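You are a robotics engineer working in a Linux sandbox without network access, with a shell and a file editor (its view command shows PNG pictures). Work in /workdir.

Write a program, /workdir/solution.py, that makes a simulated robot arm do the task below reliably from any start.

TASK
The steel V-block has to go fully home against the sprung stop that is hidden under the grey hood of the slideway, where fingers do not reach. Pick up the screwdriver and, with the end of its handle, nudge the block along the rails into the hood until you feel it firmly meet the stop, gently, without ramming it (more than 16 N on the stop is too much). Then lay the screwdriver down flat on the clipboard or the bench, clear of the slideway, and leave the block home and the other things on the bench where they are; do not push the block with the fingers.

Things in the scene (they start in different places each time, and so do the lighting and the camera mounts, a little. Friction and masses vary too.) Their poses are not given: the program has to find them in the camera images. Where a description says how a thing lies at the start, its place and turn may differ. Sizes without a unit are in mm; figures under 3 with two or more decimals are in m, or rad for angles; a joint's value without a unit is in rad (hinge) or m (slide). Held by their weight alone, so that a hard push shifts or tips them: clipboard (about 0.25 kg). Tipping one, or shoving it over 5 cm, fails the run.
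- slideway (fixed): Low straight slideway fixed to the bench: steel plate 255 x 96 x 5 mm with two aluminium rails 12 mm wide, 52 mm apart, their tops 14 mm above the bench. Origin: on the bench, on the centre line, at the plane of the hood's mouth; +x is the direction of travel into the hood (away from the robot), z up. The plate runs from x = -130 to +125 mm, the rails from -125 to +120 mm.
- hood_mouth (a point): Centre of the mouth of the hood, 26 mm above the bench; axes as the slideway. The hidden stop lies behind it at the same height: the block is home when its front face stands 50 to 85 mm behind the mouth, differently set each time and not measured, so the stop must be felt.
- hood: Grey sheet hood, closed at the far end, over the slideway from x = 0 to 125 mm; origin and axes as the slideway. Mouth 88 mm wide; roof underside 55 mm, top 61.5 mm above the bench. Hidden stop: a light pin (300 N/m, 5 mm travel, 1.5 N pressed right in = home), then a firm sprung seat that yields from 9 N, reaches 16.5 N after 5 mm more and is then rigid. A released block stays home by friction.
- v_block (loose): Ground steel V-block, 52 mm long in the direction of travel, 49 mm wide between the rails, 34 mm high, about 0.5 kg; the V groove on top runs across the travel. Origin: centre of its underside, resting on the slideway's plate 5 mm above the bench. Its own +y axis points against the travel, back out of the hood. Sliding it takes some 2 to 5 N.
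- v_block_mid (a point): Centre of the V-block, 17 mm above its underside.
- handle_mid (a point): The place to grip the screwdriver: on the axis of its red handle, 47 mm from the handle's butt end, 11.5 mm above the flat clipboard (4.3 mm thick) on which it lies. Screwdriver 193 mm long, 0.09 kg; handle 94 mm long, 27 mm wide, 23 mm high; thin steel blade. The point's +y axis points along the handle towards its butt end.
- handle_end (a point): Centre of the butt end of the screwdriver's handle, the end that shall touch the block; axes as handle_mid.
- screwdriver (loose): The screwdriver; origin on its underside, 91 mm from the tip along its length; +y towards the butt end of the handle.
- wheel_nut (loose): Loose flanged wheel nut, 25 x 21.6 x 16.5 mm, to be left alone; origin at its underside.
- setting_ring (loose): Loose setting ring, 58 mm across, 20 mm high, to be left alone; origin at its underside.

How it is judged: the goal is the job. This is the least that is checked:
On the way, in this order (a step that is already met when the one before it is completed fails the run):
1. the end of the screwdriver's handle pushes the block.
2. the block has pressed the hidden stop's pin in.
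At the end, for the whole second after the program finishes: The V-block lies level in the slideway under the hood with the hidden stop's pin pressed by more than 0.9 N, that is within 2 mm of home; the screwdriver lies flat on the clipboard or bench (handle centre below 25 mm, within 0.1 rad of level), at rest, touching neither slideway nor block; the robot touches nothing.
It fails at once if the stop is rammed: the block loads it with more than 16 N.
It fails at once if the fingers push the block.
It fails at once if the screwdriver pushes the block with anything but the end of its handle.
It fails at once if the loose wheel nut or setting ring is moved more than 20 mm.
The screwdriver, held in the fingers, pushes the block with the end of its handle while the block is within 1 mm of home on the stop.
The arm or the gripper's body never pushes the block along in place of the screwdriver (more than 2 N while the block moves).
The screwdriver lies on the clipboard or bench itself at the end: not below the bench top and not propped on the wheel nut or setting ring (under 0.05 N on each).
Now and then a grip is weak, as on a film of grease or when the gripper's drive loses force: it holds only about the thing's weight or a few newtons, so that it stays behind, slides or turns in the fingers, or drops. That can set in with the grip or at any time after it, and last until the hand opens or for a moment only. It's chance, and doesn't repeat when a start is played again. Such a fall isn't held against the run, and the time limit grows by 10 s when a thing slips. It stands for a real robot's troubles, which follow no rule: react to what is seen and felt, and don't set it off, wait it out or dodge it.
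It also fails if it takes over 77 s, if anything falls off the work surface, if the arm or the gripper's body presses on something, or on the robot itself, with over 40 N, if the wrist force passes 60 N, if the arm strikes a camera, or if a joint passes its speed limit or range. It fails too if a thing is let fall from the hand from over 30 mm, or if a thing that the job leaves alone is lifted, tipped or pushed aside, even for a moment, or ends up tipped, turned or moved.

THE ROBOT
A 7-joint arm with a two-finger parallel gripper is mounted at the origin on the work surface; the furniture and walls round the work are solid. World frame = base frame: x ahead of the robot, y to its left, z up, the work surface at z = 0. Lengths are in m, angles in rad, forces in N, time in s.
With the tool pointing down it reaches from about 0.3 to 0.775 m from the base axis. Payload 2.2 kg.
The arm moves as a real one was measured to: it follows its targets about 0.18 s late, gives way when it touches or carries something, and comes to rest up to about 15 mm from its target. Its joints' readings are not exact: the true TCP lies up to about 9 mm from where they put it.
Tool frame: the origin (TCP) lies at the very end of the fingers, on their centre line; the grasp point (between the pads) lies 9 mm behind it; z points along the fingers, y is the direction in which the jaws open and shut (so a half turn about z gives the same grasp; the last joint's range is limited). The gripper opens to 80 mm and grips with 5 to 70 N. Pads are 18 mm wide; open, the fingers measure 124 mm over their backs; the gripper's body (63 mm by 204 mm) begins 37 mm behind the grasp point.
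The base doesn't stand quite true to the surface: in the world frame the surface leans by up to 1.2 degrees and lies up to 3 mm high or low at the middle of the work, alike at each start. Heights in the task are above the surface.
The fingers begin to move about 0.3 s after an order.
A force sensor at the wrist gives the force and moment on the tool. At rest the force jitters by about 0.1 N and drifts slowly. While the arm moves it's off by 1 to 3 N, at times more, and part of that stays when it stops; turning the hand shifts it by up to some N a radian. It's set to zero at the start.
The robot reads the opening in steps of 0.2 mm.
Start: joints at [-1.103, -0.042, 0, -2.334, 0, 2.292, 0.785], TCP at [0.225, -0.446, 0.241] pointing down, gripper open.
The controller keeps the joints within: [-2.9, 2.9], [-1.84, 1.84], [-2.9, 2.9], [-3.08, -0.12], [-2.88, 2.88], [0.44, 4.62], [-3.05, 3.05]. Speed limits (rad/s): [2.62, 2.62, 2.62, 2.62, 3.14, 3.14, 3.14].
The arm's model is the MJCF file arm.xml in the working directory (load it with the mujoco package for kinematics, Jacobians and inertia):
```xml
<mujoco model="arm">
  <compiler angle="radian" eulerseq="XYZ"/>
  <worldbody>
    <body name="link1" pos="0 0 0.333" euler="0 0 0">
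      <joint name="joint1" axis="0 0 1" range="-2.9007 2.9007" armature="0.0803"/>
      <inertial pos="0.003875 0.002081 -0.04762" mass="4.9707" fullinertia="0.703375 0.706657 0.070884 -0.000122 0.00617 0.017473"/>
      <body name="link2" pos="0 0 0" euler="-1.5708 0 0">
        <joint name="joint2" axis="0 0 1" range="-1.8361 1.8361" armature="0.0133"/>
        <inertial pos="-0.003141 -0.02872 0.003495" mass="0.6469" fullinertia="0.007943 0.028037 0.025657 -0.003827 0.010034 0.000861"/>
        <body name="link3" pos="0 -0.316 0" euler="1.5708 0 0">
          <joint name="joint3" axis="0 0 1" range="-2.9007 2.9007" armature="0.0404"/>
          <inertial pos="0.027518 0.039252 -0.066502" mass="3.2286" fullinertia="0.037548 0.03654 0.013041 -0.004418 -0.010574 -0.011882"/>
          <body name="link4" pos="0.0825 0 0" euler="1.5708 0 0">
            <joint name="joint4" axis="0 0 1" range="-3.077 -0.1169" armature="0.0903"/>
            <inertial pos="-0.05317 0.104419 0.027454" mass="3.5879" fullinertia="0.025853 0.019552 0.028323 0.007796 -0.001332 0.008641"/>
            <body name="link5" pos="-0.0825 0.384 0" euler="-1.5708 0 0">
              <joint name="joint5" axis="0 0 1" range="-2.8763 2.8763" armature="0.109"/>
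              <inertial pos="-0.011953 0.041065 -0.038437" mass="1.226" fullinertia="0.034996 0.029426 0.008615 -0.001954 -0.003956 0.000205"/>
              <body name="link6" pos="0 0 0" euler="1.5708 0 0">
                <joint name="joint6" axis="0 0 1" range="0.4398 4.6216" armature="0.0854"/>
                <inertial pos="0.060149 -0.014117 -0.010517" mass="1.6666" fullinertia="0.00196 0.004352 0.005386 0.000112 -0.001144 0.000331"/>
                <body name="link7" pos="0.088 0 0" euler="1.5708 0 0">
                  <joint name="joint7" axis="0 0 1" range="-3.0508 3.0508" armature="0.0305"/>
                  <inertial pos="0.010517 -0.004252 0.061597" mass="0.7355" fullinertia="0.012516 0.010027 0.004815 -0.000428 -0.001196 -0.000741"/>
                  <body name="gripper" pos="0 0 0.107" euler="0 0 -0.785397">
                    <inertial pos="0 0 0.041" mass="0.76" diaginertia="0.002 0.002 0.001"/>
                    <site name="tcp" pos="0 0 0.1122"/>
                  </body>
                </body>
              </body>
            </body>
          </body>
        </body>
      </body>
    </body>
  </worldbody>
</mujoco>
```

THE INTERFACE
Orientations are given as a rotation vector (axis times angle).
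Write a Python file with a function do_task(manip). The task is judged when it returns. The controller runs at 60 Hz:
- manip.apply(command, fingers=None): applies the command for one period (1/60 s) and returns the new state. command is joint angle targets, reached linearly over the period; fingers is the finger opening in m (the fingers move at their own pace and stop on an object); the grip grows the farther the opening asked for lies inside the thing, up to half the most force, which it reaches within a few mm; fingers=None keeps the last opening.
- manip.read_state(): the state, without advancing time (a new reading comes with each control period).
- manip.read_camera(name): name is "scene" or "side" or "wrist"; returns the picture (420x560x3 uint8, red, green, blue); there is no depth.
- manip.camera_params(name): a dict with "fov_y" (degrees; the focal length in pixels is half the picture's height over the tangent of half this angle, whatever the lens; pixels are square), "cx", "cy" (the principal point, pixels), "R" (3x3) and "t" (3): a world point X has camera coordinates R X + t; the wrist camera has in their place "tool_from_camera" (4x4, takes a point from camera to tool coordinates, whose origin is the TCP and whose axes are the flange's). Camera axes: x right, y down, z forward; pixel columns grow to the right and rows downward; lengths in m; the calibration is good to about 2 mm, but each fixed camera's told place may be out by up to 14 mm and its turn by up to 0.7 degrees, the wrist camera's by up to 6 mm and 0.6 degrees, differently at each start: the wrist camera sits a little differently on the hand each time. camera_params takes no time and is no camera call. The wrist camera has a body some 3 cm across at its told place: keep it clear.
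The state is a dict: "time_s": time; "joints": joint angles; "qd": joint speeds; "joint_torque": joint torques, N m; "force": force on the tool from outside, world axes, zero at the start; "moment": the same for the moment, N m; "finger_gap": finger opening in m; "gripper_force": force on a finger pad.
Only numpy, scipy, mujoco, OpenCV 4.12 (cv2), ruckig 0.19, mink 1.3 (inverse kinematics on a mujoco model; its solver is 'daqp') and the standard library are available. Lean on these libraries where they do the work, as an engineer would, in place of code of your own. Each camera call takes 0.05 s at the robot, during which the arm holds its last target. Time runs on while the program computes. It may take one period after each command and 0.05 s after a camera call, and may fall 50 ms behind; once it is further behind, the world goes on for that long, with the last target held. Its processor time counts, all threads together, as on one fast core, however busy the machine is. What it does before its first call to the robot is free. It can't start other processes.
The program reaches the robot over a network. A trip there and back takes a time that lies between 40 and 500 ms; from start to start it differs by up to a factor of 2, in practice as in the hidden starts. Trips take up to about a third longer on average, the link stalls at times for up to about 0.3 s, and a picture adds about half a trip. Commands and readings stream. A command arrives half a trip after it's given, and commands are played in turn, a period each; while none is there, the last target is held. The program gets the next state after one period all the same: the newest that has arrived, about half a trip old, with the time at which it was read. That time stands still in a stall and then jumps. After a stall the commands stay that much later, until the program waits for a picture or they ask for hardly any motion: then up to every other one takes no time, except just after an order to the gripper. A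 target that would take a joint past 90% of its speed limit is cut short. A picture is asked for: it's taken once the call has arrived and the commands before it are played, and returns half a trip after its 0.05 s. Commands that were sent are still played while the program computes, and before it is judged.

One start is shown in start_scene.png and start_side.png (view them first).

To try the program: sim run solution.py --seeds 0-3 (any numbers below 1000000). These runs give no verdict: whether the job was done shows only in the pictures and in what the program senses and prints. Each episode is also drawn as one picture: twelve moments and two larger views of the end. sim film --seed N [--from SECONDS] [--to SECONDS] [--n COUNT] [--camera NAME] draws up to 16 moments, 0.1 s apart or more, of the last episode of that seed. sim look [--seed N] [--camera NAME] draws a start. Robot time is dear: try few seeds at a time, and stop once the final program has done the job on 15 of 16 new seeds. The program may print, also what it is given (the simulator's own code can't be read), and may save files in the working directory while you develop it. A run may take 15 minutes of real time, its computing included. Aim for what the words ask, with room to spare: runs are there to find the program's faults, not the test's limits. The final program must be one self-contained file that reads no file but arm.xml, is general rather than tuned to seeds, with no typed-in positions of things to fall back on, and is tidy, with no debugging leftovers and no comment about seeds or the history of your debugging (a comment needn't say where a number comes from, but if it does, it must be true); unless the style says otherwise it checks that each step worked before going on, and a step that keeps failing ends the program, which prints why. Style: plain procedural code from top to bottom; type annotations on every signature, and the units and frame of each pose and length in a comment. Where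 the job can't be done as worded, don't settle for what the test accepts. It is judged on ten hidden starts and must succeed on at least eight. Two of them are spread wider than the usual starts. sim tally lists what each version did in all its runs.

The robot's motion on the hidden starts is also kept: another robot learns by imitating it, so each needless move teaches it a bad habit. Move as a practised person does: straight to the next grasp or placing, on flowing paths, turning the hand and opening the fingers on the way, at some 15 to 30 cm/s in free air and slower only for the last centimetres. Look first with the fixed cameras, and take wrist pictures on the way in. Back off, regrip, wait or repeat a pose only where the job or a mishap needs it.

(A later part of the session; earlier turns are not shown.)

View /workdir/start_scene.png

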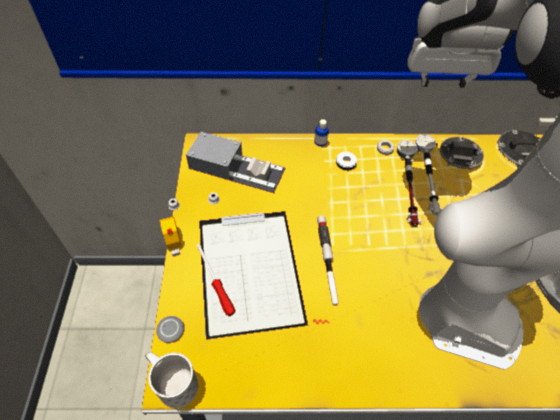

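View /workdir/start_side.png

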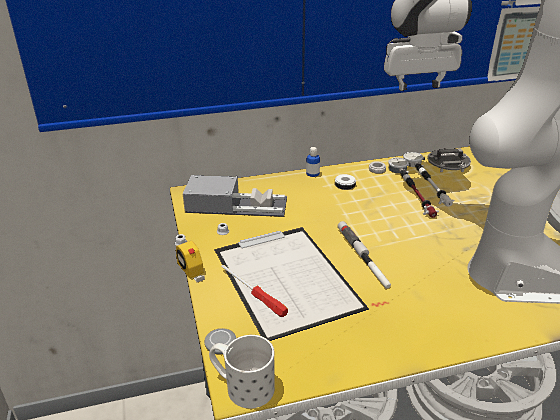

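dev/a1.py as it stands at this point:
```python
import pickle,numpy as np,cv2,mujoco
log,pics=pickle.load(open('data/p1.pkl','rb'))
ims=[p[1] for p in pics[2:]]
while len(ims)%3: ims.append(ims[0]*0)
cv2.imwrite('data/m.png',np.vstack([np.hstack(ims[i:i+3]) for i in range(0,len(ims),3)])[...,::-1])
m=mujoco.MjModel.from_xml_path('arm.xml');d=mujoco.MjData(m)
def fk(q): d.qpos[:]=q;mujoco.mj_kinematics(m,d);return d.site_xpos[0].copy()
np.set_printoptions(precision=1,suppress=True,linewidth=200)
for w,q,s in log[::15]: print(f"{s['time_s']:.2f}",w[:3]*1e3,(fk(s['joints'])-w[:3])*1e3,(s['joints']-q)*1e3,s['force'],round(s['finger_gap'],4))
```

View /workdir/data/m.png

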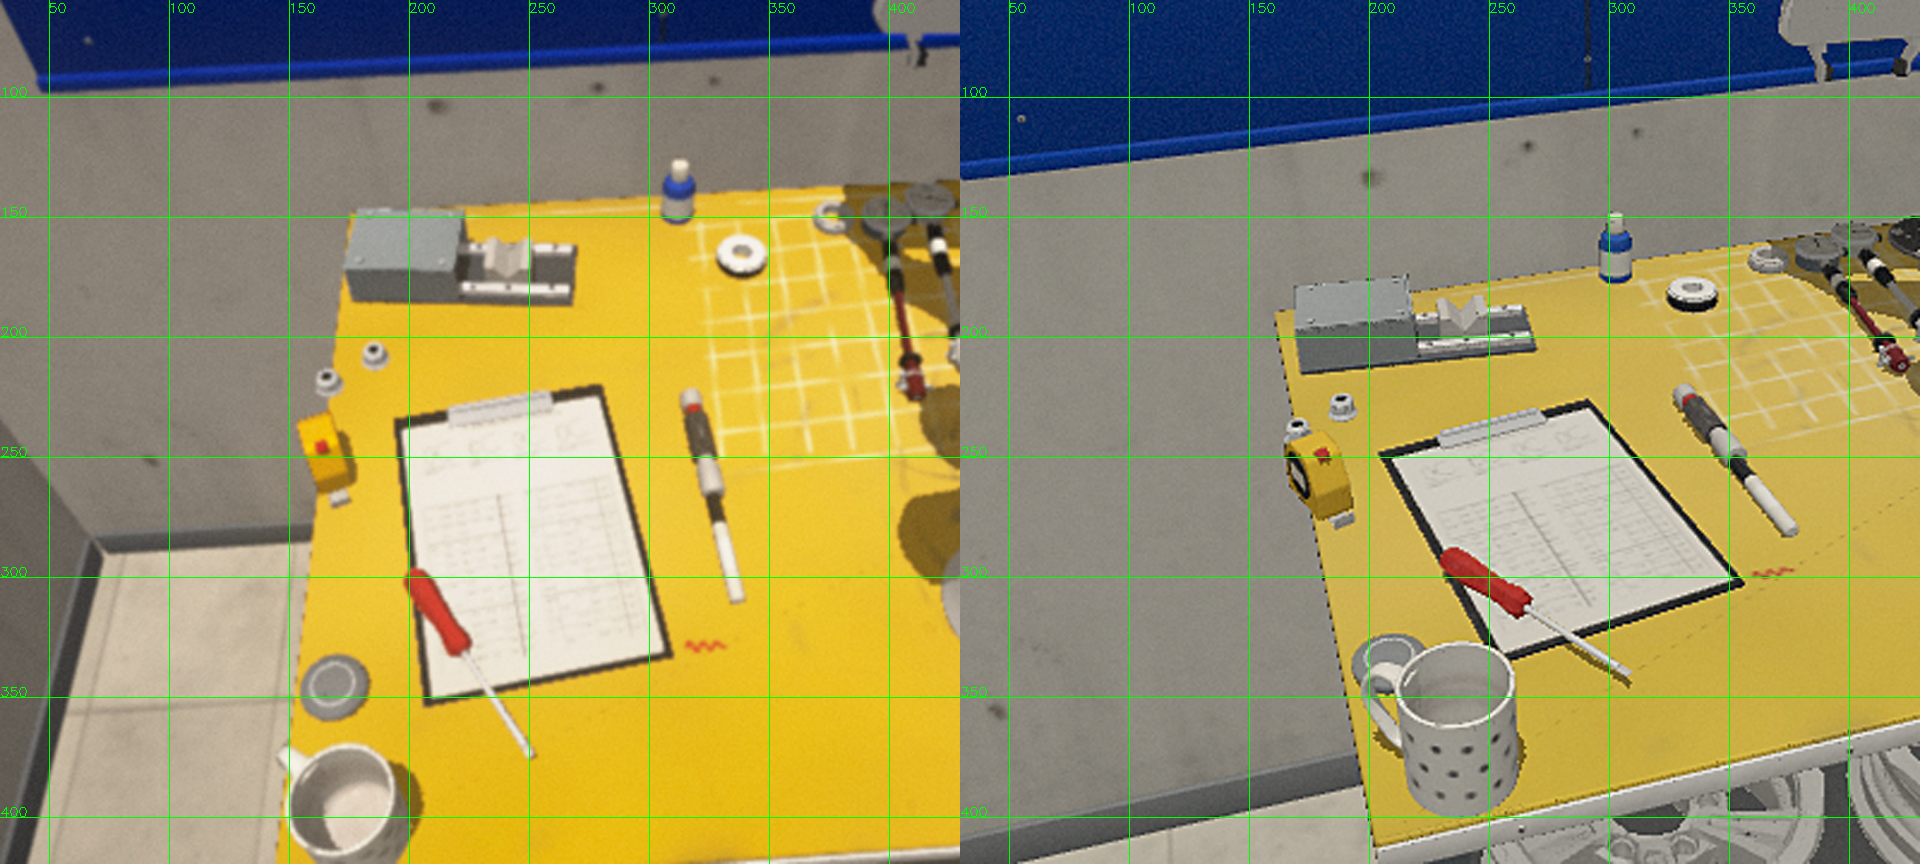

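```bash
cd /workdir; python - <<'E'
import pickle,numpy as np,cv2
np.set_printoptions(precision=3,suppress=True)
log,pics=pickle.load(open('data/p1.pkl','rb'))
def P(p):
    f=210/np.tan(np.radians(p['fov_y'])/2);return np.array([[f,0,p['cx']],[0,f,p['cy']],[0,0,1]])@np.c_[p['R'],p['t']]
for n,a,b in [('ledge seam',(305.5,77),(291,98)),('mark1',(211,103),(201,133)),('mark2',(279,96),(266,120)),('bottle top',(313,128),(303,149)),('bottle base',(312,148),(303,174)),('tape btn',(163.5,245),(180,249)),('tape hook',(171,267),(189,276)),('mug rim',(173,390),(236,345)),('clip corner',(280,220.5),(291,226.5)),('clip c2',(309,333),(356,303)),('clip c3',(194,234.5),(204,249)),('ring',(338,164),(335,179)),('plate',(269.5,162),(264,186))]:
    X=cv2.triangulatePoints(P(pics[0][3]),P(pics[1][3]),np.array(a,float),np.array(b,float));print(n,(X[:3]/X[3]).ravel())
E
```

```text
ledge seam [ 0.541 -0.414  0.185]
mark1 [ 0.771 -0.28   0.11 ]
mark2 [ 0.605 -0.376  0.126]
bottle top [ 0.496 -0.379  0.046]
bottle base [ 0.495 -0.383 -0.037]
tape btn [0.66  0.144 0.018]
tape hook [ 0.636  0.164 -0.037]
mug rim [0.436 0.422 0.048]
clip corner [ 0.461 -0.084 -0.034]
clip c2 [ 0.263  0.174 -0.03 ]
clip c3 [ 0.643  0.052 -0.041]
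ring [ 0.391 -0.331 -0.015]
plate [ 0.582 -0.263 -0.027]
```

```bash
cd /workdir; cat > dev/vis.py <<'E'
from dataclasses import dataclass
import cv2
import numpy as np
from scipy.ndimage import map_coordinates
from scipy.optimize import least_squares
from scipy.spatial.transform import Rotation

# Handle outline: distance along the axis from the handle's middle (+ = butt) and
# half-width across the corners of its hexagonal section, m.
HANDLE_X = np.array([47, 42, 35, 27, 17, 7, -3, -14, -23, -33, -40, -47]) * 1e-3
HANDLE_R = np.array([8.3, 12.0, 12.8, 13.1, 12.9, 12.1, 11.2, 10.6, 10.9, 12.2, 12.1, 5.5]) * 1e-3
HANDLE_AXIS_Z = 0.016


@dataclass
class View:
    """A picture and the pinhole camera that took it."""
    image: np.ndarray   # RGB, float32
    lens: np.ndarray    # 3x3 camera matrix, pixels
    pose: np.ndarray    # 4x4, camera frame -> world frame, m


def frame(position: np.ndarray, yaw: float = 0.0, pitch: float = 0.0, roll: float = 0.0) -> np.ndarray:
    """4x4 pose from a position (m) and yaw, pitch, roll (rad); a positive pitch lowers the +x end."""
    pose = np.eye(4)
    pose[:3, :3] = Rotation.from_euler("ZYX", [yaw, pitch, roll]).as_matrix()
    pose[:3, 3] = position
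    return pose


def transform(pose: np.ndarray, points: np.ndarray) -> np.ndarray:
    """Points (..., 3), m, taken from a pose's own frame into its parent frame."""
    return np.asarray(points) @ pose[:3, :3].T + pose[:3, 3]


def heading(pose: np.ndarray) -> float:
    """Yaw (rad) of a pose's x axis in its parent frame."""
    return float(np.arctan2(pose[1, 0], pose[0, 0]))


def project(view: View, points: np.ndarray) -> np.ndarray:
    """Pixels (..., 2) of world points (..., 3), m."""
    rays = (points - view.pose[:3, 3]) @ view.pose[:3, :3] @ view.lens.T
    return rays[..., :2] / np.maximum(rays[..., 2:], 1e-3)


def sample(channel: np.ndarray, pixels: np.ndarray) -> np.ndarray:
    """Interpolated values of a one-channel picture at pixels (..., 2); NaN outside it."""
    return map_coordinates(channel, [pixels[..., 1], pixels[..., 0]], order=1, cval=np.nan)


def plan_view(view: View, corner: np.ndarray, size: np.ndarray, step: float) -> np.ndarray:
    """The picture laid on a level plane: cell [row, column] shows world point corner + step * (column, row, 0), m."""
    cells = np.array([[step, 0, 0], [0, step, 0], corner - view.pose[:3, 3]]).T
    return cv2.warpPerspective(view.image, view.lens @ view.pose[:3, :3].T @ cells, tuple(int(s / step) for s in size),
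                               flags=cv2.INTER_LINEAR | cv2.WARP_INVERSE_MAP)


def redness(image: np.ndarray) -> np.ndarray:
    """About 0.6 on the handle, in light or shade; under 0.2 on the bench, paper and metal."""
    return (image[..., 0] - np.maximum(image[..., 1], image[..., 2])) / (image[..., 0] + image[..., 1] + 20)


def yellowness(image: np.ndarray) -> np.ndarray:
    """1 on the yellow bench, in light or shade; 0 on grey, white, red and black things."""
    return np.clip(((image[..., 1] - image[..., 2]) / (image[..., 0] + 20) - 0.15) / 0.15, 0, 1)


def brightness(image: np.ndarray) -> np.ndarray:
    return (image[..., 0] + image[..., 1]) / 2 + 10


WORK_CORNER = np.array([0.15, -0.50])
WORK_SIZE = np.array([0.75, 1.00])


def spot_handle(view: View) -> tuple[np.ndarray, float] | None:
    step = 0.002
    corner = np.append(WORK_CORNER, HANDLE_AXIS_Z)
    plan = plan_view(view, corner, WORK_SIZE, step)
    _, labels, stats, _ = cv2.connectedComponentsWithStats((redness(plan) > 0.27).astype(np.uint8))
    for label in 1 + np.argsort(-stats[1:, cv2.CC_STAT_AREA])[:4]:
        cells = np.argwhere(labels == label)[:, ::-1] * step
        if len(cells) * step ** 2 < 0.0012:
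            break
        variances, axes = np.linalg.eigh(np.cov(cells.T))
        width, length = np.sqrt(12 * variances)
        if not (0.017 < width < 0.045 and 0.06 < length < 0.13):
            continue
        middle = corner + np.append(cells.mean(0), 0)
        yaw = np.arctan2(axes[1, 1], axes[0, 1])
        grey = brightness(view.image)
        ridge = []
        for end in (yaw + np.pi, yaw):
            best = 0
            for turn in np.arange(-0.15, 0.15, 0.015):
                strip = np.array([[[x, y, 0] for x in np.arange(0.06, 0.13, 0.004)] for y in (-0.008, 0, 0.008)])
                px = project(view, transform(frame(middle, end + turn), strip))
                c = np.stack([sample(view.image[..., k], px) for k in range(3)], -1)
                a, b = c[1] - c[0], c[1] - c[2]
                best = max(best, np.median(np.sqrt(np.maximum((a * b).sum(-1), 0))))
            ridge.append(best)
        along = (cells - cells.mean(0)) @ axes[:, 1]
        fat = np.sum(abs(along - 0.02) < 0.012) / np.sum(abs(along + 0.02) < 0.012)
        return middle, yaw, ridge, np.log(fat), width, length
    return None


def slideway_template(yaw: float, step: float) -> np.ndarray:
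    """Expected (yellowness, brightness) pattern in a plan view centred on the hood's mouth."""
    axis = np.arange(-round(0.17 / step), round(0.17 / step) + 1) * step
    column, row = np.meshgrid(axis, axis)
    x = column * np.cos(yaw) + row * np.sin(yaw)
    y = abs(row * np.cos(yaw) - column * np.sin(yaw))
    plate = (x > -0.13) & (x < 0.12) & (y < 0.048)
    margin = (x > -0.15) & (x < -0.01) & (y < 0.066) & ~plate
    rails = (x > -0.125) & (x < -0.01) & (abs(y - 0.032) < 0.006)
    beside = (x > -0.13) & (x < -0.01) & (y > 0.018) & (y < 0.048) & ~rails
    return np.dstack([margin / margin.sum() - plate / plate.sum(),
                      rails / rails.sum() - beside / beside.sum()]).astype(np.float32)


def spot_slideway(view: View, corner: np.ndarray, size: np.ndarray, yaws: np.ndarray, step: float) -> tuple[np.ndarray, float]:
    reach = round(0.17 / step) * step
    plan = plan_view(view, np.append(corner - reach, 0.012), size + 2 * reach, step)
    yellow = yellowness(plan)
    light = np.log(brightness(plan))
    light = np.clip(light - cv2.blur(light, (round(0.024 / step) | 1,) * 2), -0.3, 0.3) * (1 - yellow)
    features = np.dstack([yellow, 2 * light])
    best = (-np.inf, None)
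    for yaw in yaws:
        _, score, _, cell = cv2.minMaxLoc(cv2.matchTemplate(features, slideway_template(yaw, step), cv2.TM_CCORR))
        if score > best[0]:
            best = (score, frame(np.append(corner + step * np.array(cell), 0), yaw))
    return best[1], best[0]


def spot_clipboard(view: View, near: np.ndarray) -> np.ndarray | None:
    step = 0.004
    corner = np.append(WORK_CORNER, 0.004)
    bench = (yellowness(plan_view(view, corner, WORK_SIZE, step)) > 0.5).astype(np.uint8)
    bench = cv2.morphologyEx(bench, cv2.MORPH_OPEN, np.ones((3, 3)))
    _, labels, stats, _ = cv2.connectedComponentsWithStats(bench)
    outline = cv2.convexHull(cv2.findNonZero((labels == 1 + stats[1:, cv2.CC_STAT_AREA].argmax()).astype(np.uint8)))
    covered = cv2.fillConvexPoly(np.zeros_like(bench), outline, 1) & (1 - bench)
    room = cv2.distanceTransform(covered, cv2.DIST_L2, 5) * step
    spots = corner[:2] + np.argwhere(room > 0.92 * room.max())[:, ::-1] * step
    return spots[np.linalg.norm(spots - near, axis=1).argmin()], room.max()
E
cat > dev/t1.py <<'E'
import sys,pickle,time;sys.path.insert(0,'dev')
from vis import *
np.set_printoptions(precision=3,suppress=True,linewidth=200)
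log,pics=pickle.load(open('data/p1.pkl','rb'))
def mk(im,p):
    f=210/np.tan(np.radians(p['fov_y'])/2);T=np.eye(4);T[:3,:3]=p['R'];T[:3,3]=p['t']
    return View(im.astype('f4'),np.array([[f,0,p['cx']],[0,f,p['cy']],[0,0,1]]),np.linalg.inv(T))
out=[]
for s in range(100,160):
    r=[]
    for k,c in enumerate(['scene','side']):
        im=cv2.imread(f'data/look/{c}_{s}.png')[...,::-1].copy();v=mk(im,pics[k][3])
        t=time.time();h=spot_handle(v);t1=time.time()
        S,sc=spot_slideway(v,np.array([.4,-.4]),np.array([.4,.6]),np.arange(-.6,1,.07),.004);t2=time.time()
        cb,room=spot_clipboard(v,S[:2,3])
        b=(v.image[...,2]>1.6*v.image[...,0]+20);b[:110+k*25]=0;b[:,:250]=0;b[:,380:]=0;b[220:]=0
        px=np.argwhere(b)[:,::-1];px=np.median(px,0);ray=v.pose[:3,:3]@np.linalg.solve(v.lens,[*px,1]);B=v.pose[:3,3]+ray*(0.05-v.pose[2,3])/ray[2]
        if h is None: print(s,c,'NO HANDLE');continue
        y=h[1] if h[2][0]>h[2][1] else h[1]+np.pi; sg=1 if h[2][0]>h[2][1] else -1
        print(s,c[:3],h[0][:2],'%5.2f'%((y+np.pi)%(2*np.pi)-np.pi),np.sort(h[2]).round(0),'fat %.2f w %.3f l %.3f'%(h[3]*sg,h[4],h[5]),'|',S[:2,3],'%.2f sc %.2f'%(heading(S),sc),'bottle',transform(np.linalg.inv(S),B)[:2],'|',cb,'%.3f'%room,'%.2f %.2f'%(t1-t,t2-t1))
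        if k==0:
            pl=lambda P:project(v,np.array(P)).round().astype('i4')
            cv2.polylines(im,[pl(transform(S,[[-.13,-.048,0],[-.13,.048,0],[0,.048,0],[0,-.048,0]]))],True,(255,0,255))
            cv2.circle(im,pl(h[0]+.047*np.array([np.cos(y),np.sin(y),0])),3,(0,255,0));cv2.circle(im,pl([*cb,0]),3,(0,0,255));cv2.putText(im,str(s),(140,130),0,.5,(255,255,255))
            out.append(im[110:390,140:340])
cv2.imwrite('data/m.png',np.vstack([np.hstack(out[i:i+10]) for i in range(0,60,10)])[...,::-1])
E
python dev/t1.py
```

View /workdir/data/m.png

```text
100 sce [0.434 0.155]  2.77 [ 4. 40.] fat 0.25 w 0.020 l 0.092 | [ 0.528 -0.168] 0.10 sc 1.42 bottle [-0.061 -0.165] | [0.478 0.072] 0.107 0.02 0.40
100 sid [0.423 0.157]  2.73 [  7. 108.] fat 0.14 w 0.031 l 0.098 | [ 0.516 -0.18 ] 0.17 sc 1.00 bottle [-0.072 -0.167] | [0.47  0.064] 0.112 0.01 0.39
101 sce [0.399 0.204]  1.26 [ 4. 24.] fat 0.18 w 0.020 l 0.091 | [ 0.548 -0.148] 0.03 sc 1.40 bottle [-0.116 -0.177] | [0.454 0.076] 0.105 0.01 0.39
101 sid [0.41  0.256]  1.36 [12. 92.] fat 0.12 w 0.022 l 0.099 | [ 0.588 -0.096] 0.03 sc 1.02 bottle [-0.103 -0.166] | [0.478 0.128] 0.108 0.01 0.39
102 sce [0.432 0.02 ] -2.66 [ 2. 46.] fat 0.19 w 0.022 l 0.089 | [ 0.5   -0.124] 0.10 sc 1.37 bottle [-0.085 -0.211] | [0.45  0.064] 0.107 0.01 0.38
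102 sid [0.435 0.05 ] -2.57 [ 2. 96.] fat 0.23 w 0.031 l 0.093 | [ 0.508 -0.1  ] 0.17 sc 0.82 bottle [-0.082 -0.227] | [0.454 0.092] 0.111 0.01 0.39
103 sce [0.425 0.007] -1.03 [2. 8.] fat 0.22 w 0.019 l 0.096 | [ 0.532 -0.212] 0.03 sc 1.35 bottle [-0.118 -0.126] | [0.45  0.056] 0.107 0.01 0.39
103 sid [0.451 0.042] -0.94 [ 2. 73.] fat 0.19 w 0.022 l 0.105 | [ 0.584 -0.176] 0.17 sc 0.96 bottle [-0.116 -0.124] | [0.47  0.092] 0.112 0.01 0.39
104 sce [0.441 0.232]  0.54 [ 3. 47.] fat 0.32 w 0.021 l 0.091 | [ 0.524 -0.092] 0.24 sc 1.33 bottle [-0.129 -0.193] | [0.45  0.084] 0.105 0.01 0.39
104 sid [0.436 0.226]  0.62 [  3. 107.] fat 0.17 w 0.034 l 0.094 | [ 0.536 -0.124] 0.31 sc 0.86 bottle [-0.135 -0.209] | [0.462 0.064] 0.112 0.02 0.40
105 sce [0.457 0.219]  0.67 [ 2. 21.] fat 0.35 w 0.021 l 0.090 | [ 0.56  -0.124] 0.03 sc 1.37 bottle [-0.135 -0.194] | [0.442 0.084] 0.109 0.01 0.40
105 sid [0.453 0.261]  0.76 [  2. 119.] fat 0.19 w 0.032 l 0.093 | [ 0.58 -0.08] 0.10 sc 1.11 bottle [-0.14  -0.186] | [0.454 0.124] 0.110 0.01 0.40
106 sce [0.418 0.13 ] -1.66 [ 1. 12.] fat 0.19 w 0.020 l 0.093 | [ 0.604 -0.144] 0.31 sc 1.30 bottle [-0.178 -0.127] | [0.462 0.084] 0.107 0.02 0.41
106 sid [0.414 0.136] -1.66 [ 4. 28.] fat 0.14 w 0.022 l 0.105 | [ 0.596 -0.148] 0.24 sc 0.92 bottle [-0.174 -0.14 ] | [0.462 0.08 ] 0.110 0.01 0.39
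107 sce [0.43  0.188] -2.64 [  6. 189.] fat 0.19 w 0.020 l 0.090 | [ 0.516 -0.108] 0.10 sc 1.43 bottle [-0.074 -0.201] | [0.466 0.084] 0.106 0.01 0.40
107 sid [0.411 0.198] -2.54 [  7. 141.] fat 0.15 w 0.033 l 0.091 | [ 0.5   -0.116] 0.17 sc 0.93 bottle [-0.073 -0.206] | [0.454 0.084] 0.110 0.01 0.41
108 sce [0.473 0.119]  0.97 [ 3. 24.] fat 0.20 w 0.020 l 0.090 | [ 0.612 -0.108] 0.24 sc 1.32 bottle [-0.218 -0.184] | [0.474 0.068] 0.106 0.01 0.40
108 sid [0.474 0.127]  1.09 [ 5. 74.] fat 0.15 w 0.029 l 0.100 | [ 0.628 -0.116] 0.31 sc 0.79 bottle [-0.226 -0.195] | [0.474 0.056] 0.111 0.01 0.40
109 sce [0.461 0.128]  1.95 [ 3. 15.] fat 0.25 w 0.020 l 0.093 | [ 0.588 -0.152] 0.10 sc 1.38 bottle [-0.163 -0.158] | [0.45 0.08] 0.108 0.01 0.39
109 sid [0.476 0.135]  1.97 [ 8. 45.] fat 0.19 w 0.021 l 0.110 | [ 0.616 -0.152] 0.17 sc 0.93 bottle [-0.166 -0.146] | [0.478 0.08 ] 0.110 0.01 0.39
110 sce [0.427 0.085] -1.69 [ 3. 47.] fat 0.23 w 0.020 l 0.096 | [ 0.508 -0.196] 0.38 sc 1.36 bottle [-0.106 -0.134] | [0.466 0.056] 0.109 0.01 0.40
110 sid [0.429 0.123] -1.64 [ 6. 71.] fat 0.21 w 0.023 l 0.106 | [ 0.52  -0.156] 0.38 sc 0.99 bottle [-0.101 -0.137] | [0.474 0.092] 0.112 0.01 0.40
111 sce [0.428 0.139] -1.03 [ 3. 32.] fat 0.19 w 0.021 l 0.093 | [ 0.484 -0.208] 0.24 sc 1.26 bottle [-0.05  -0.113] | [0.462 0.072] 0.108 0.01 0.39
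111 sid [0.426 0.165] -1.07 [  3. 101.] fat 0.21 w 0.022 l 0.105 | [ 0.48 -0.18] 0.24 sc 0.82 bottle [-0.05  -0.123] | [0.462 0.092] 0.110 0.01 0.39
112 scene NO HANDLE
112 sid [0.448 0.163] -0.54 [ 5. 85.] fat 0.10 w 0.029 l 0.101 | [ 0.592 -0.072] 0.17 sc 0.87 bottle [-0.153 -0.213] | [0.474 0.096] 0.110 0.01 0.40
113 sce [0.426 0.028] -1.00 [3. 9.] fat 0.23 w 0.019 l 0.089 | [ 0.576 -0.192] 0.24 sc 1.31 bottle [-0.188 -0.091] | [0.446 0.068] 0.105 0.01 0.42
113 sid [0.444 0.052] -0.99 [ 3. 69.] fat 0.21 w 0.022 l 0.106 | [ 0.616 -0.18 ] 0.31 sc 1.00 bottle [-0.192 -0.091] | [0.466 0.088] 0.110 0.01 0.40
114 sce [0.457 0.105] -2.76 [ 7. 38.] fat 0.16 w 0.022 l 0.093 | [ 0.584 -0.14 ] 0.03 sc 1.36 bottle [-0.123 -0.198] | [0.482 0.072] 0.109 0.01 0.40
114 sid [0.45 0.12] -2.62 [ 4. 78.] fat 0.16 w 0.037 l 0.093 | [ 0.6  -0.12] 0.17 sc 0.90 bottle [-0.14  -0.203] | [0.478 0.084] 0.112 0.01 0.40
115 sce [0.398 0.193] -1.95 [ 5. 26.] fat 0.20 w 0.020 l 0.090 | [ 0.524 -0.212] 0.24 sc 1.32 bottle [-0.123 -0.098] | [0.466 0.064] 0.105 0.01 0.40
115 sid [0.401 0.226] -1.78 [10. 66.] fat 0.17 w 0.022 l 0.100 | [ 0.572 -0.18 ] 0.45 sc 0.91 bottle [-0.124 -0.094] | [0.482 0.096] 0.110 0.01 0.40
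116 sce [0.427 0.191]  2.60 [ 2. 16.] fat 0.21 w 0.020 l 0.093 | [ 0.592 -0.184] 0.10 sc 1.36 bottle [-0.139 -0.139] | [0.478 0.068] 0.107 0.01 0.40
116 sid [0.417 0.205]  2.58 [ 3. 71.] fat 0.13 w 0.028 l 0.103 | [ 0.604 -0.208] 0.10 sc 0.90 bottle [-0.133 -0.147] | [0.482 0.068] 0.113 0.01 0.39
117 sce [0.391 0.209]  1.16 [  4. 110.] fat 0.25 w 0.017 l 0.087 | [ 0.58  -0.112] 0.17 sc 1.31 bottle [-0.215 -0.176] | [0.446 0.076] 0.105 0.01 0.41
117 sid [0.389 0.256]  1.29 [  8. 114.] fat 0.90 w 0.021 l 0.107 | [ 0.616 -0.056] 0.31 sc 0.89 bottle [-0.216 -0.183] | [0.462 0.108] 0.110 0.01 0.43
118 sce [0.427 0.24 ] -2.55 [  9. 191.] fat 0.23 w 0.020 l 0.093 | [ 0.516 -0.156] 0.31 sc 1.25 bottle [-0.121 -0.122] | [0.45  0.092] 0.107 0.01 0.41
118 sid [0.444 0.235] -2.48 [  9. 142.] fat 0.15 w 0.033 l 0.093 | [ 0.548 -0.168] 0.38 sc 0.90 bottle [-0.122 -0.109] | [0.478 0.08 ] 0.109 0.01 0.39
119 sce [0.485 0.2  ] -1.92 [  4. 161.] fat -0.00 w 0.021 l 0.090 | [ 0.528 -0.12 ] -0.04 sc 1.45 bottle [-0.11  -0.212] | [0.446 0.068] 0.105 0.02 0.43
119 sid [0.506 0.244] -1.79 [  6. 141.] fat 0.09 w 0.024 l 0.099 | [ 0.576 -0.088] 0.03 sc 1.00 bottle [-0.089 -0.213] | [0.458 0.124] 0.102 0.01 0.42
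120 sce [0.398 0.237]  0.67 [ 2. 17.] fat 0.20 w 0.020 l 0.088 | [ 0.508 -0.128] 0.24 sc 1.35 bottle [-0.116 -0.144] | [0.45  0.092] 0.104 0.01 0.39
120 sid [0.395 0.245]  0.76 [  2. 115.] fat 0.16 w 0.031 l 0.094 | [ 0.524 -0.152] 0.31 sc 0.97 bottle [-0.013  0.132] | [0.458 0.084] 0.111 0.01 0.39
121 sce [0.529 0.186]  1.29 [ 3. 18.] fat 0.24 w 0.023 l 0.092 | [ 0.568 -0.124] 0.10 sc 1.36 bottle [-0.146 -0.197] | [0.466 0.08 ] 0.110 0.01 0.39
121 sid [0.527 0.234]  1.38 [ 3. 94.] fat 0.17 w 0.025 l 0.100 | [ 0.592 -0.06 ] 0.17 sc 0.96 bottle [-0.148 -0.198] | [0.47  0.116] 0.110 0.01 0.39
122 sce [0.487 0.274] -0.22 [4. 9.] fat 0.16 w 0.023 l 0.093 | [ 0.576 -0.124] 0.10 sc 1.37 bottle [-0.153 -0.161] | [0.442 0.096] 0.107 0.01 0.39
122 sid [0.498 0.264] -0.24 [ 3. 90.] fat 0.15 w 0.031 l 0.095 | [ 0.608 -0.16 ] 0.17 sc 1.00 bottle [-0.158 -0.17 ] | [0.462 0.064] 0.113 0.01 0.40
123 sce [0.447 0.202] -0.41 [18. 30.] fat 0.21 w 0.020 l 0.091 | [ 0.492 -0.152] 0.03 sc 1.34 bottle [-0.057 -0.168] | [0.446 0.072] 0.105 0.01 0.40
123 sid [0.453 0.218] -0.43 [33. 52.] fat 0.13 w 0.030 l 0.099 | [ 0.512 -0.156] 0.10 sc 0.86 bottle [-0.059 -0.196] | [0.466 0.072] 0.113 0.01 0.41
124 sce [0.5   0.119]  0.68 [ 3. 34.] fat 0.19 w 0.021 l 0.091 | [ 0.58  -0.104] 0.10 sc 1.44 bottle [-0.139 -0.217] | [0.478 0.08 ] 0.108 0.01 0.40
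124 sid [0.499 0.117]  0.85 [ 2. 88.] fat 0.17 w 0.035 l 0.096 | [ 0.6   -0.116] 0.17 sc 0.89 bottle [-0.137 -0.227] | [0.47  0.072] 0.111 0.01 0.40
125 sce [0.472 0.195]  2.29 [4. 8.] fat 0.23 w 0.019 l 0.092 | [ 0.636 -0.1  ] 0.03 sc 1.40 bottle [-0.174 -0.221] | [0.486 0.084] 0.106 0.01 0.40
125 sid [0.46  0.215]  2.30 [ 3. 72.] fat 0.19 w 0.022 l 0.105 | [ 0.636 -0.088] 0.10 sc 0.98 bottle [-0.178 -0.222] | [0.482 0.096] 0.111 0.01 0.40
126 sce [0.473 0.116] -2.33 [  2. 173.] fat 0.21 w 0.020 l 0.089 | [ 0.632 -0.144] 0.24 sc 1.23 bottle [-0.234 -0.111] | [0.45  0.088] 0.107 0.01 0.40
126 sid [0.482 0.128] -2.26 [  4. 134.] fat 0.14 w 0.034 l 0.096 | [ 0.648 -0.136] 0.24 sc 0.89 bottle [-0.232 -0.126] | [0.47  0.092] 0.110 0.01 0.40
127 sce [0.463 0.114]  1.38 [ 5. 17.] fat 0.29 w 0.019 l 0.090 | [ 0.548 -0.136] 0.03 sc 1.35 bottle [-0.135 -0.188] | [0.442 0.076] 0.106 0.01 0.41
127 sid [0.479 0.153]  1.48 [15. 61.] fat 0.13 w 0.022 l 0.105 | [ 0.584 -0.104] 0.10 sc 0.93 bottle [-0.136 -0.186] | [0.458 0.104] 0.110 0.01 0.42
128 sce [0.422 0.167] -3.11 [  4. 147.] fat 0.18 w 0.020 l 0.091 | [ 0.612 -0.152] 0.10 sc 1.35 bottle [-0.206 -0.158] | [0.454 0.072] 0.108 0.01 0.43
128 sid [0.433 0.219] -3.04 [ 8. 99.] fat 0.16 w 0.034 l 0.089 | [ 0.656 -0.1  ] 0.17 sc 1.02 bottle [-0.199 -0.154] | [0.478 0.116] 0.108 0.01 0.42
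129 sce [0.429 0.18 ] -0.16 [ 6. 34.] fat 0.18 w 0.020 l 0.091 | [ 0.468 -0.216] 0.17 sc 1.35 bottle [-0.042 -0.112] | [0.45  0.068] 0.108 0.01 0.39
129 sid [0.437 0.217] -0.18 [10. 82.] fat 0.17 w 0.030 l 0.091 | [ 0.492 -0.18 ] 0.31 sc 0.84 bottle [-0.05 -0.11] | [0.47 0.1 ] 0.108 0.01 0.39
130 sce [0.388 0.188]  1.69 [2. 7.] fat 0.22 w 0.018 l 0.088 | [ 0.516 -0.196] 0.17 sc 1.31 bottle [-0.117 -0.117] | [0.438 0.072] 0.105 0.01 0.39
130 sid [0.396 0.196]  1.72 [ 5. 29.] fat 0.20 w 0.022 l 0.111 | [ 0.54  -0.228] 0.17 sc 0.97 bottle [-0.108 -0.124] | [0.462 0.06 ] 0.113 0.01 0.39
131 sce [0.495 0.202] -2.43 [  5. 166.] fat -0.01 w 0.021 l 0.090 | [ 0.516 -0.12 ] 0.03 sc 1.40 bottle [-0.075 -0.192] | [0.462 0.084] 0.107 0.01 0.39
131 sid [0.511 0.204] -2.33 [ 12. 131.] fat 0.14 w 0.034 l 0.094 | [ 0.552 -0.128] 0.10 sc 0.91 bottle [-0.079 -0.196] | [0.49  0.076] 0.112 0.01 0.39
132 sce [0.466 0.012] -0.24 [  3. 107.] fat 0.26 w 0.018 l 0.094 | [ 0.524 -0.176] 0.17 sc 1.34 bottle [-0.094 -0.134] | [0.466 0.072] 0.108 0.01 0.39
132 sid [ 0.459 -0.006] -0.27 [ 3. 79.] fat 0.16 w 0.037 l 0.097 | [ 0.528 -0.2  ] 0.24 sc 0.88 bottle [-0.097 -0.153] | [0.458 0.052] 0.113 0.01 0.39
133 sce [0.455 0.086] -0.90 [ 3. 24.] fat 0.20 w 0.019 l 0.092 | [ 0.6 -0.1] 0.24 sc 1.38 bottle [-0.202 -0.176] | [0.47  0.084] 0.105 0.02 0.39
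133 sid [0.467 0.089] -0.92 [ 4. 85.] fat 0.15 w 0.022 l 0.109 | [ 0.62  -0.104] 0.31 sc 0.84 bottle [-0.214 -0.189] | [0.49 0.08] 0.111 0.01 0.40
134 sce [0.395 0.27 ] -3.10 [  4. 206.] fat 0.11 w 0.021 l 0.095 | [ 0.568 -0.136] 0.24 sc 1.38 bottle [-0.171 -0.151] | [0.446 0.088] 0.108 0.01 0.40
134 sid [0.415 0.29 ] -3.13 [ 23. 137.] fat 0.14 w 0.032 l 0.091 | [ 0.588 -0.12 ] 0.24 sc 0.93 bottle [-0.169 -0.136] | [0.466 0.1  ] 0.108 0.01 0.40
135 sce [0.471 0.19 ] -2.99 [  7. 158.] fat 0.17 w 0.022 l 0.092 | [ 0.524 -0.164] 0.38 sc 1.28 bottle [-0.117 -0.143] | [0.466 0.068] 0.107 0.01 0.40
135 sid [0.47  0.232] -2.98 [  9. 189.] fat 0.14 w 0.036 l 0.093 | [ 0.524 -0.124] 0.38 sc 1.02 bottle [-0.12  -0.152] | [0.466 0.104] 0.113 0.01 0.40
136 sce [0.482 0.223]  1.78 [10. 18.] fat 0.31 w 0.023 l 0.096 | [ 0.54  -0.164] 0.17 sc 1.32 bottle [-0.141 -0.156] | [0.45  0.072] 0.110 0.01 0.40
136 sid [0.5   0.236]  1.81 [10. 39.] fat 0.20 w 0.023 l 0.110 | [ 0.584 -0.184] 0.17 sc 0.86 bottle [-0.141 -0.179] | [0.482 0.064] 0.113 0.01 0.40
137 sce [0.463 0.25 ]  2.75 [  2. 186.] fat 0.06 w 0.021 l 0.093 | [ 0.588 -0.116] 0.24 sc 1.36 bottle [-0.181 -0.175] | [0.474 0.084] 0.108 0.01 0.40
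137 sid [0.455 0.244]  2.72 [  3. 137.] fat 0.20 w 0.027 l 0.096 | [ 0.592 -0.148] 0.31 sc 0.86 bottle [-0.196 -0.203] | [0.478 0.06 ] 0.114 0.01 0.40
138 sce [0.475 0.232]  1.46 [ 7. 17.] fat 0.32 w 0.022 l 0.092 | [ 0.584 -0.124] 0.31 sc 1.31 bottle [-0.222 -0.111] | [0.454 0.096] 0.107 0.01 0.40
138 sid [0.466 0.26 ]  1.57 [ 7. 64.] fat 0.25 w 0.022 l 0.104 | [ 0.616 -0.1  ] 0.38 sc 0.88 bottle [-0.22  -0.113] | [0.466 0.116] 0.109 0.01 0.40
139 sce [0.41 0.16] -2.68 [  3. 183.] fat 0.22 w 0.020 l 0.089 | [ 0.476 -0.208] -0.04 sc 1.40 bottle [-0.056 -0.128] | [0.438 0.068] 0.105 0.01 0.39
139 sid [0.415 0.205] -2.58 [  5. 126.] fat 0.16 w 0.033 l 0.091 | [ 0.504 -0.168] 0.03 sc 1.05 bottle [-0.057 -0.121] | [0.454 0.108] 0.109 0.01 0.39
140 sce [0.493 0.193]  2.34 [10. 30.] fat 0.18 w 0.021 l 0.092 | [ 0.616 -0.192] 0.31 sc 1.28 bottle [-0.197 -0.09 ] | [0.466 0.06 ] 0.107 0.01 0.39
140 sid [0.468 0.242]  2.34 [  6. 128.] fat 0.14 w 0.022 l 0.103 | [ 0.604 -0.148] 0.31 sc 0.95 bottle [-0.198 -0.111] | [0.458 0.108] 0.110 0.01 0.39
141 sce [0.461 0.11 ] -1.85 [ 4. 65.] fat 0.24 w 0.020 l 0.092 | [ 0.512 -0.152] 0.24 sc 1.37 bottle [-0.094 -0.174] | [0.47 0.06] 0.107 0.01 0.39
141 sid [0.438 0.131] -1.75 [  4. 109.] fat 0.10 w 0.023 l 0.105 | [ 0.508 -0.14 ] 0.31 sc 0.90 bottle [-0.099 -0.185] | [0.458 0.076] 0.110 0.01 0.39
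142 sce [0.445 0.219]  1.22 [ 5. 24.] fat 0.23 w 0.020 l 0.092 | [ 0.556 -0.16 ] 0.10 sc 1.35 bottle [-0.12  -0.158] | [0.47  0.068] 0.108 0.01 0.39
142 sid [0.442 0.249]  1.33 [25. 76.] fat 0.15 w 0.022 l 0.091 | [ 0.584 -0.12 ] 0.24 sc 1.02 bottle [-0.132 -0.17 ] | [0.486 0.1  ] 0.109 0.01 0.39
143 sce [0.507 0.062]  0.87 [ 3. 17.] fat 0.21 w 0.021 l 0.090 | [ 0.564 -0.136] 0.17 sc 1.35 bottle [-0.144 -0.194] | [0.458 0.056] 0.107 0.01 0.39
143 sid [0.504 0.072]  0.92 [ 3. 86.] fat 0.13 w 0.035 l 0.097 | [ 0.56 -0.14] 0.17 sc 0.90 bottle [-0.146 -0.193] | [0.458 0.06 ] 0.112 0.01 0.39
144 sce [0.437 0.169]  0.94 [ 2. 16.] fat 0.16 w 0.020 l 0.088 | [ 0.616 -0.088] 0.03 sc 1.36 bottle [-0.169 -0.209] | [0.462 0.088] 0.105 0.01 0.39
144 sid [0.444 0.149]  1.05 [ 5. 71.] fat 0.15 w 0.029 l 0.099 | [ 0.632 -0.132] 0.10 sc 0.81 bottle [-0.167 -0.227] | [0.478 0.056] 0.112 0.01 0.39
145 sce [0.441 0.065]  2.44 [ 3. 47.] fat 0.21 w 0.019 l 0.096 | [ 0.62  -0.184] 0.24 sc 1.40 bottle [-0.206 -0.134] | [0.466 0.056] 0.108 0.01 0.39
145 side NO HANDLE
146 scene NO HANDLE
146 sid [0.409 0.233]  0.41 [  2. 156.] fat 0.20 w 0.035 l 0.093 | [ 0.524 -0.196] 0.24 sc 0.85 bottle [-0.093 -0.123] | [0.454 0.084] 0.113 0.01 0.39
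147 sce [0.409 0.101]  1.70 [ 5. 14.] fat 0.19 w 0.020 l 0.094 | [ 0.504 -0.208] 0.10 sc 1.37 bottle [-0.065 -0.148] | [0.462 0.052] 0.108 0.01 0.39
147 sid [0.399 0.143]  1.72 [11. 52.] fat 0.08 w 0.018 l 0.090 | [ 0.492 -0.16 ] 0.03 sc 0.91 bottle [-0.061 -0.156] | [0.454 0.096] 0.107 0.01 0.39
148 sce [0.502 0.186] -1.38 [  2. 175.] fat 0.21 w 0.020 l 0.095 | [ 0.58 -0.22] 0.24 sc 1.29 bottle [-0.142 -0.096] | [0.478 0.064] 0.108 0.01 0.39
148 sid [0.483 0.194] -1.31 [  4. 142.] fat 0.22 w 0.021 l 0.105 | [ 0.588 -0.232] 0.38 sc 0.88 bottle [-0.145 -0.095] | [0.474 0.064] 0.112 0.01 0.39
149 sce [0.438 0.086] -2.39 [ 2. 26.] fat 0.22 w 0.020 l 0.088 | [ 0.508 -0.168] 0.38 sc 1.30 bottle [-0.114 -0.109] | [0.442 0.088] 0.106 0.01 0.39
149 sid [0.446 0.115] -2.38 [ 2. 66.] fat 0.13 w 0.033 l 0.091 | [ 0.516 -0.152] 0.31 sc 0.76 bottle [-0.107 -0.109] | [0.458 0.112] 0.109 0.01 0.38
150 sce [0.461 0.062]  2.24 [  4. 171.] fat 0.22 w 0.018 l 0.091 | [ 0.52  -0.144] 0.03 sc 1.38 bottle [-0.069 -0.177] | [0.466 0.068] 0.105 0.01 0.38
150 sid [0.459 0.089]  2.23 [  4. 170.] fat 0.11 w 0.022 l 0.103 | [ 0.52  -0.112] 0.03 sc 0.90 bottle [-0.061 -0.183] | [0.47  0.096] 0.108 0.01 0.39
151 sce [0.469 0.246] -0.39 [ 3. 42.] fat 0.19 w 0.022 l 0.094 | [ 0.46  -0.196] 0.17 sc 1.27 bottle [-0.067 -0.132] | [0.434 0.068] 0.109 0.01 0.39
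151 sid [0.498 0.271] -0.39 [ 3. 63.] fat 0.17 w 0.027 l 0.095 | [ 0.512 -0.168] 0.17 sc 0.96 bottle [-0.056 -0.131] | [0.478 0.092] 0.112 0.01 0.38
152 sce [0.436 0.165] -2.36 [  7. 164.] fat 0.21 w 0.019 l 0.090 | [ 0.588 -0.116] 0.38 sc 1.27 bottle [-0.237 -0.13 ] | [0.438 0.08 ] 0.107 0.01 0.38
152 sid [0.451 0.165] -2.26 [  9. 134.] fat 0.17 w 0.032 l 0.096 | [ 0.624 -0.136] 0.38 sc 0.85 bottle [-0.231 -0.134] | [0.47  0.072] 0.111 0.01 0.38
153 sce [0.451 0.161] -2.76 [  2. 183.] fat 0.16 w 0.019 l 0.090 | [ 0.62 -0.12] 0.31 sc 1.36 bottle [-0.233 -0.15 ] | [0.458 0.076] 0.106 0.01 0.39
153 sid [0.468 0.201] -2.80 [  8. 141.] fat 0.17 w 0.035 l 0.089 | [ 0.636 -0.092] 0.31 sc 0.85 bottle [-0.229 -0.136] | [0.474 0.104] 0.108 0.01 0.39
154 sce [0.411 0.284] -0.16 [  2. 180.] fat 0.22 w 0.021 l 0.095 | [ 0.608 -0.12 ] 0.10 sc 1.33 bottle [-0.204 -0.177] | [0.45 0.08] 0.107 0.01 0.38
154 sid [0.424 0.312] -0.13 [  3. 120.] fat 0.18 w 0.030 l 0.093 | [ 0.652 -0.076] 0.17 sc 0.85 bottle [-0.204 -0.198] | [0.49  0.108] 0.110 0.01 0.38
155 sce [0.46  0.207] -1.27 [ 8. 12.] fat -0.33 w 0.021 l 0.094 | [ 0.612 -0.164] -0.04 sc 1.45 bottle [-0.18  -0.186] | [0.458 0.06 ] 0.105 0.01 0.38
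155 sid [0.481 0.203] -1.16 [21. 49.] fat 0.41 w 0.018 l 0.089 | [ 0.664 -0.176] 0.03 sc 0.97 bottle [-0.172 -0.198] | [0.498 0.056] 0.112 0.01 0.38
156 sce [0.448 0.093]  1.82 [ 7. 22.] fat 0.25 w 0.020 l 0.094 | [ 0.576 -0.108] 0.24 sc 1.43 bottle [-0.18  -0.171] | [0.458 0.08 ] 0.106 0.01 0.39
156 sid [0.463 0.101]  1.87 [ 9. 51.] fat 0.21 w 0.022 l 0.109 | [ 0.6   -0.096] 0.31 sc 1.16 bottle [-0.18 -0.17] | [0.486 0.088] 0.110 0.01 0.39
157 sce [0.402 0.199]  1.62 [ 3. 24.] fat 0.20 w 0.020 l 0.095 | [ 0.516 -0.22 ] 0.38 sc 1.23 bottle [-0.093 -0.125] | [0.47  0.052] 0.110 0.01 0.40
157 sid [0.376 0.236]  1.63 [ 8. 32.] fat 0.23 w 0.021 l 0.104 | [ 0.488 -0.156] 0.45 sc 0.82 bottle [-0.1   -0.123] | [0.45  0.096] 0.111 0.01 0.40
158 sce [0.508 0.179]  1.66 [ 3. 29.] fat 0.25 w 0.022 l 0.094 | [ 0.584 -0.16 ] 0.31 sc 1.33 bottle [-0.179 -0.13 ] | [0.454 0.068] 0.109 0.01 0.39
158 sid [0.526 0.226]  1.68 [ 3. 62.] fat 0.24 w 0.022 l 0.104 | [ 0.612 -0.112] 0.31 sc 0.85 bottle [-0.17  -0.127] | [0.478 0.116] 0.112 0.01 0.39
159 sce [0.431 0.217] -1.16 [  2. 199.] fat 0.23 w 0.019 l 0.090 | [ 0.624 -0.14 ] 0.24 sc 1.30 bottle [-0.217 -0.14 ] | [0.466 0.08 ] 0.105 0.01 0.39
159 side NO HANDLE
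Traceback (most recent call last):
  File "/workdir/dev/t1.py", line 26, in <module>
    cv2.imwrite('data/m.png',np.vstack([np.hstack(out[i:i+10]) for i in range(0,60,10)])[...,::-1])
                             ~~~~~~~~~^^^^^^^^^^^^^^^^^^^^^^^^^^^^^^^^^^^^^^^^^^^^^^^^^^
ValueError: all the input array dimensions except for the concatenation axis must match exactly, but along dimension 1, the array at index 0 has size 2000 and the array at index 5 has size 1600
```

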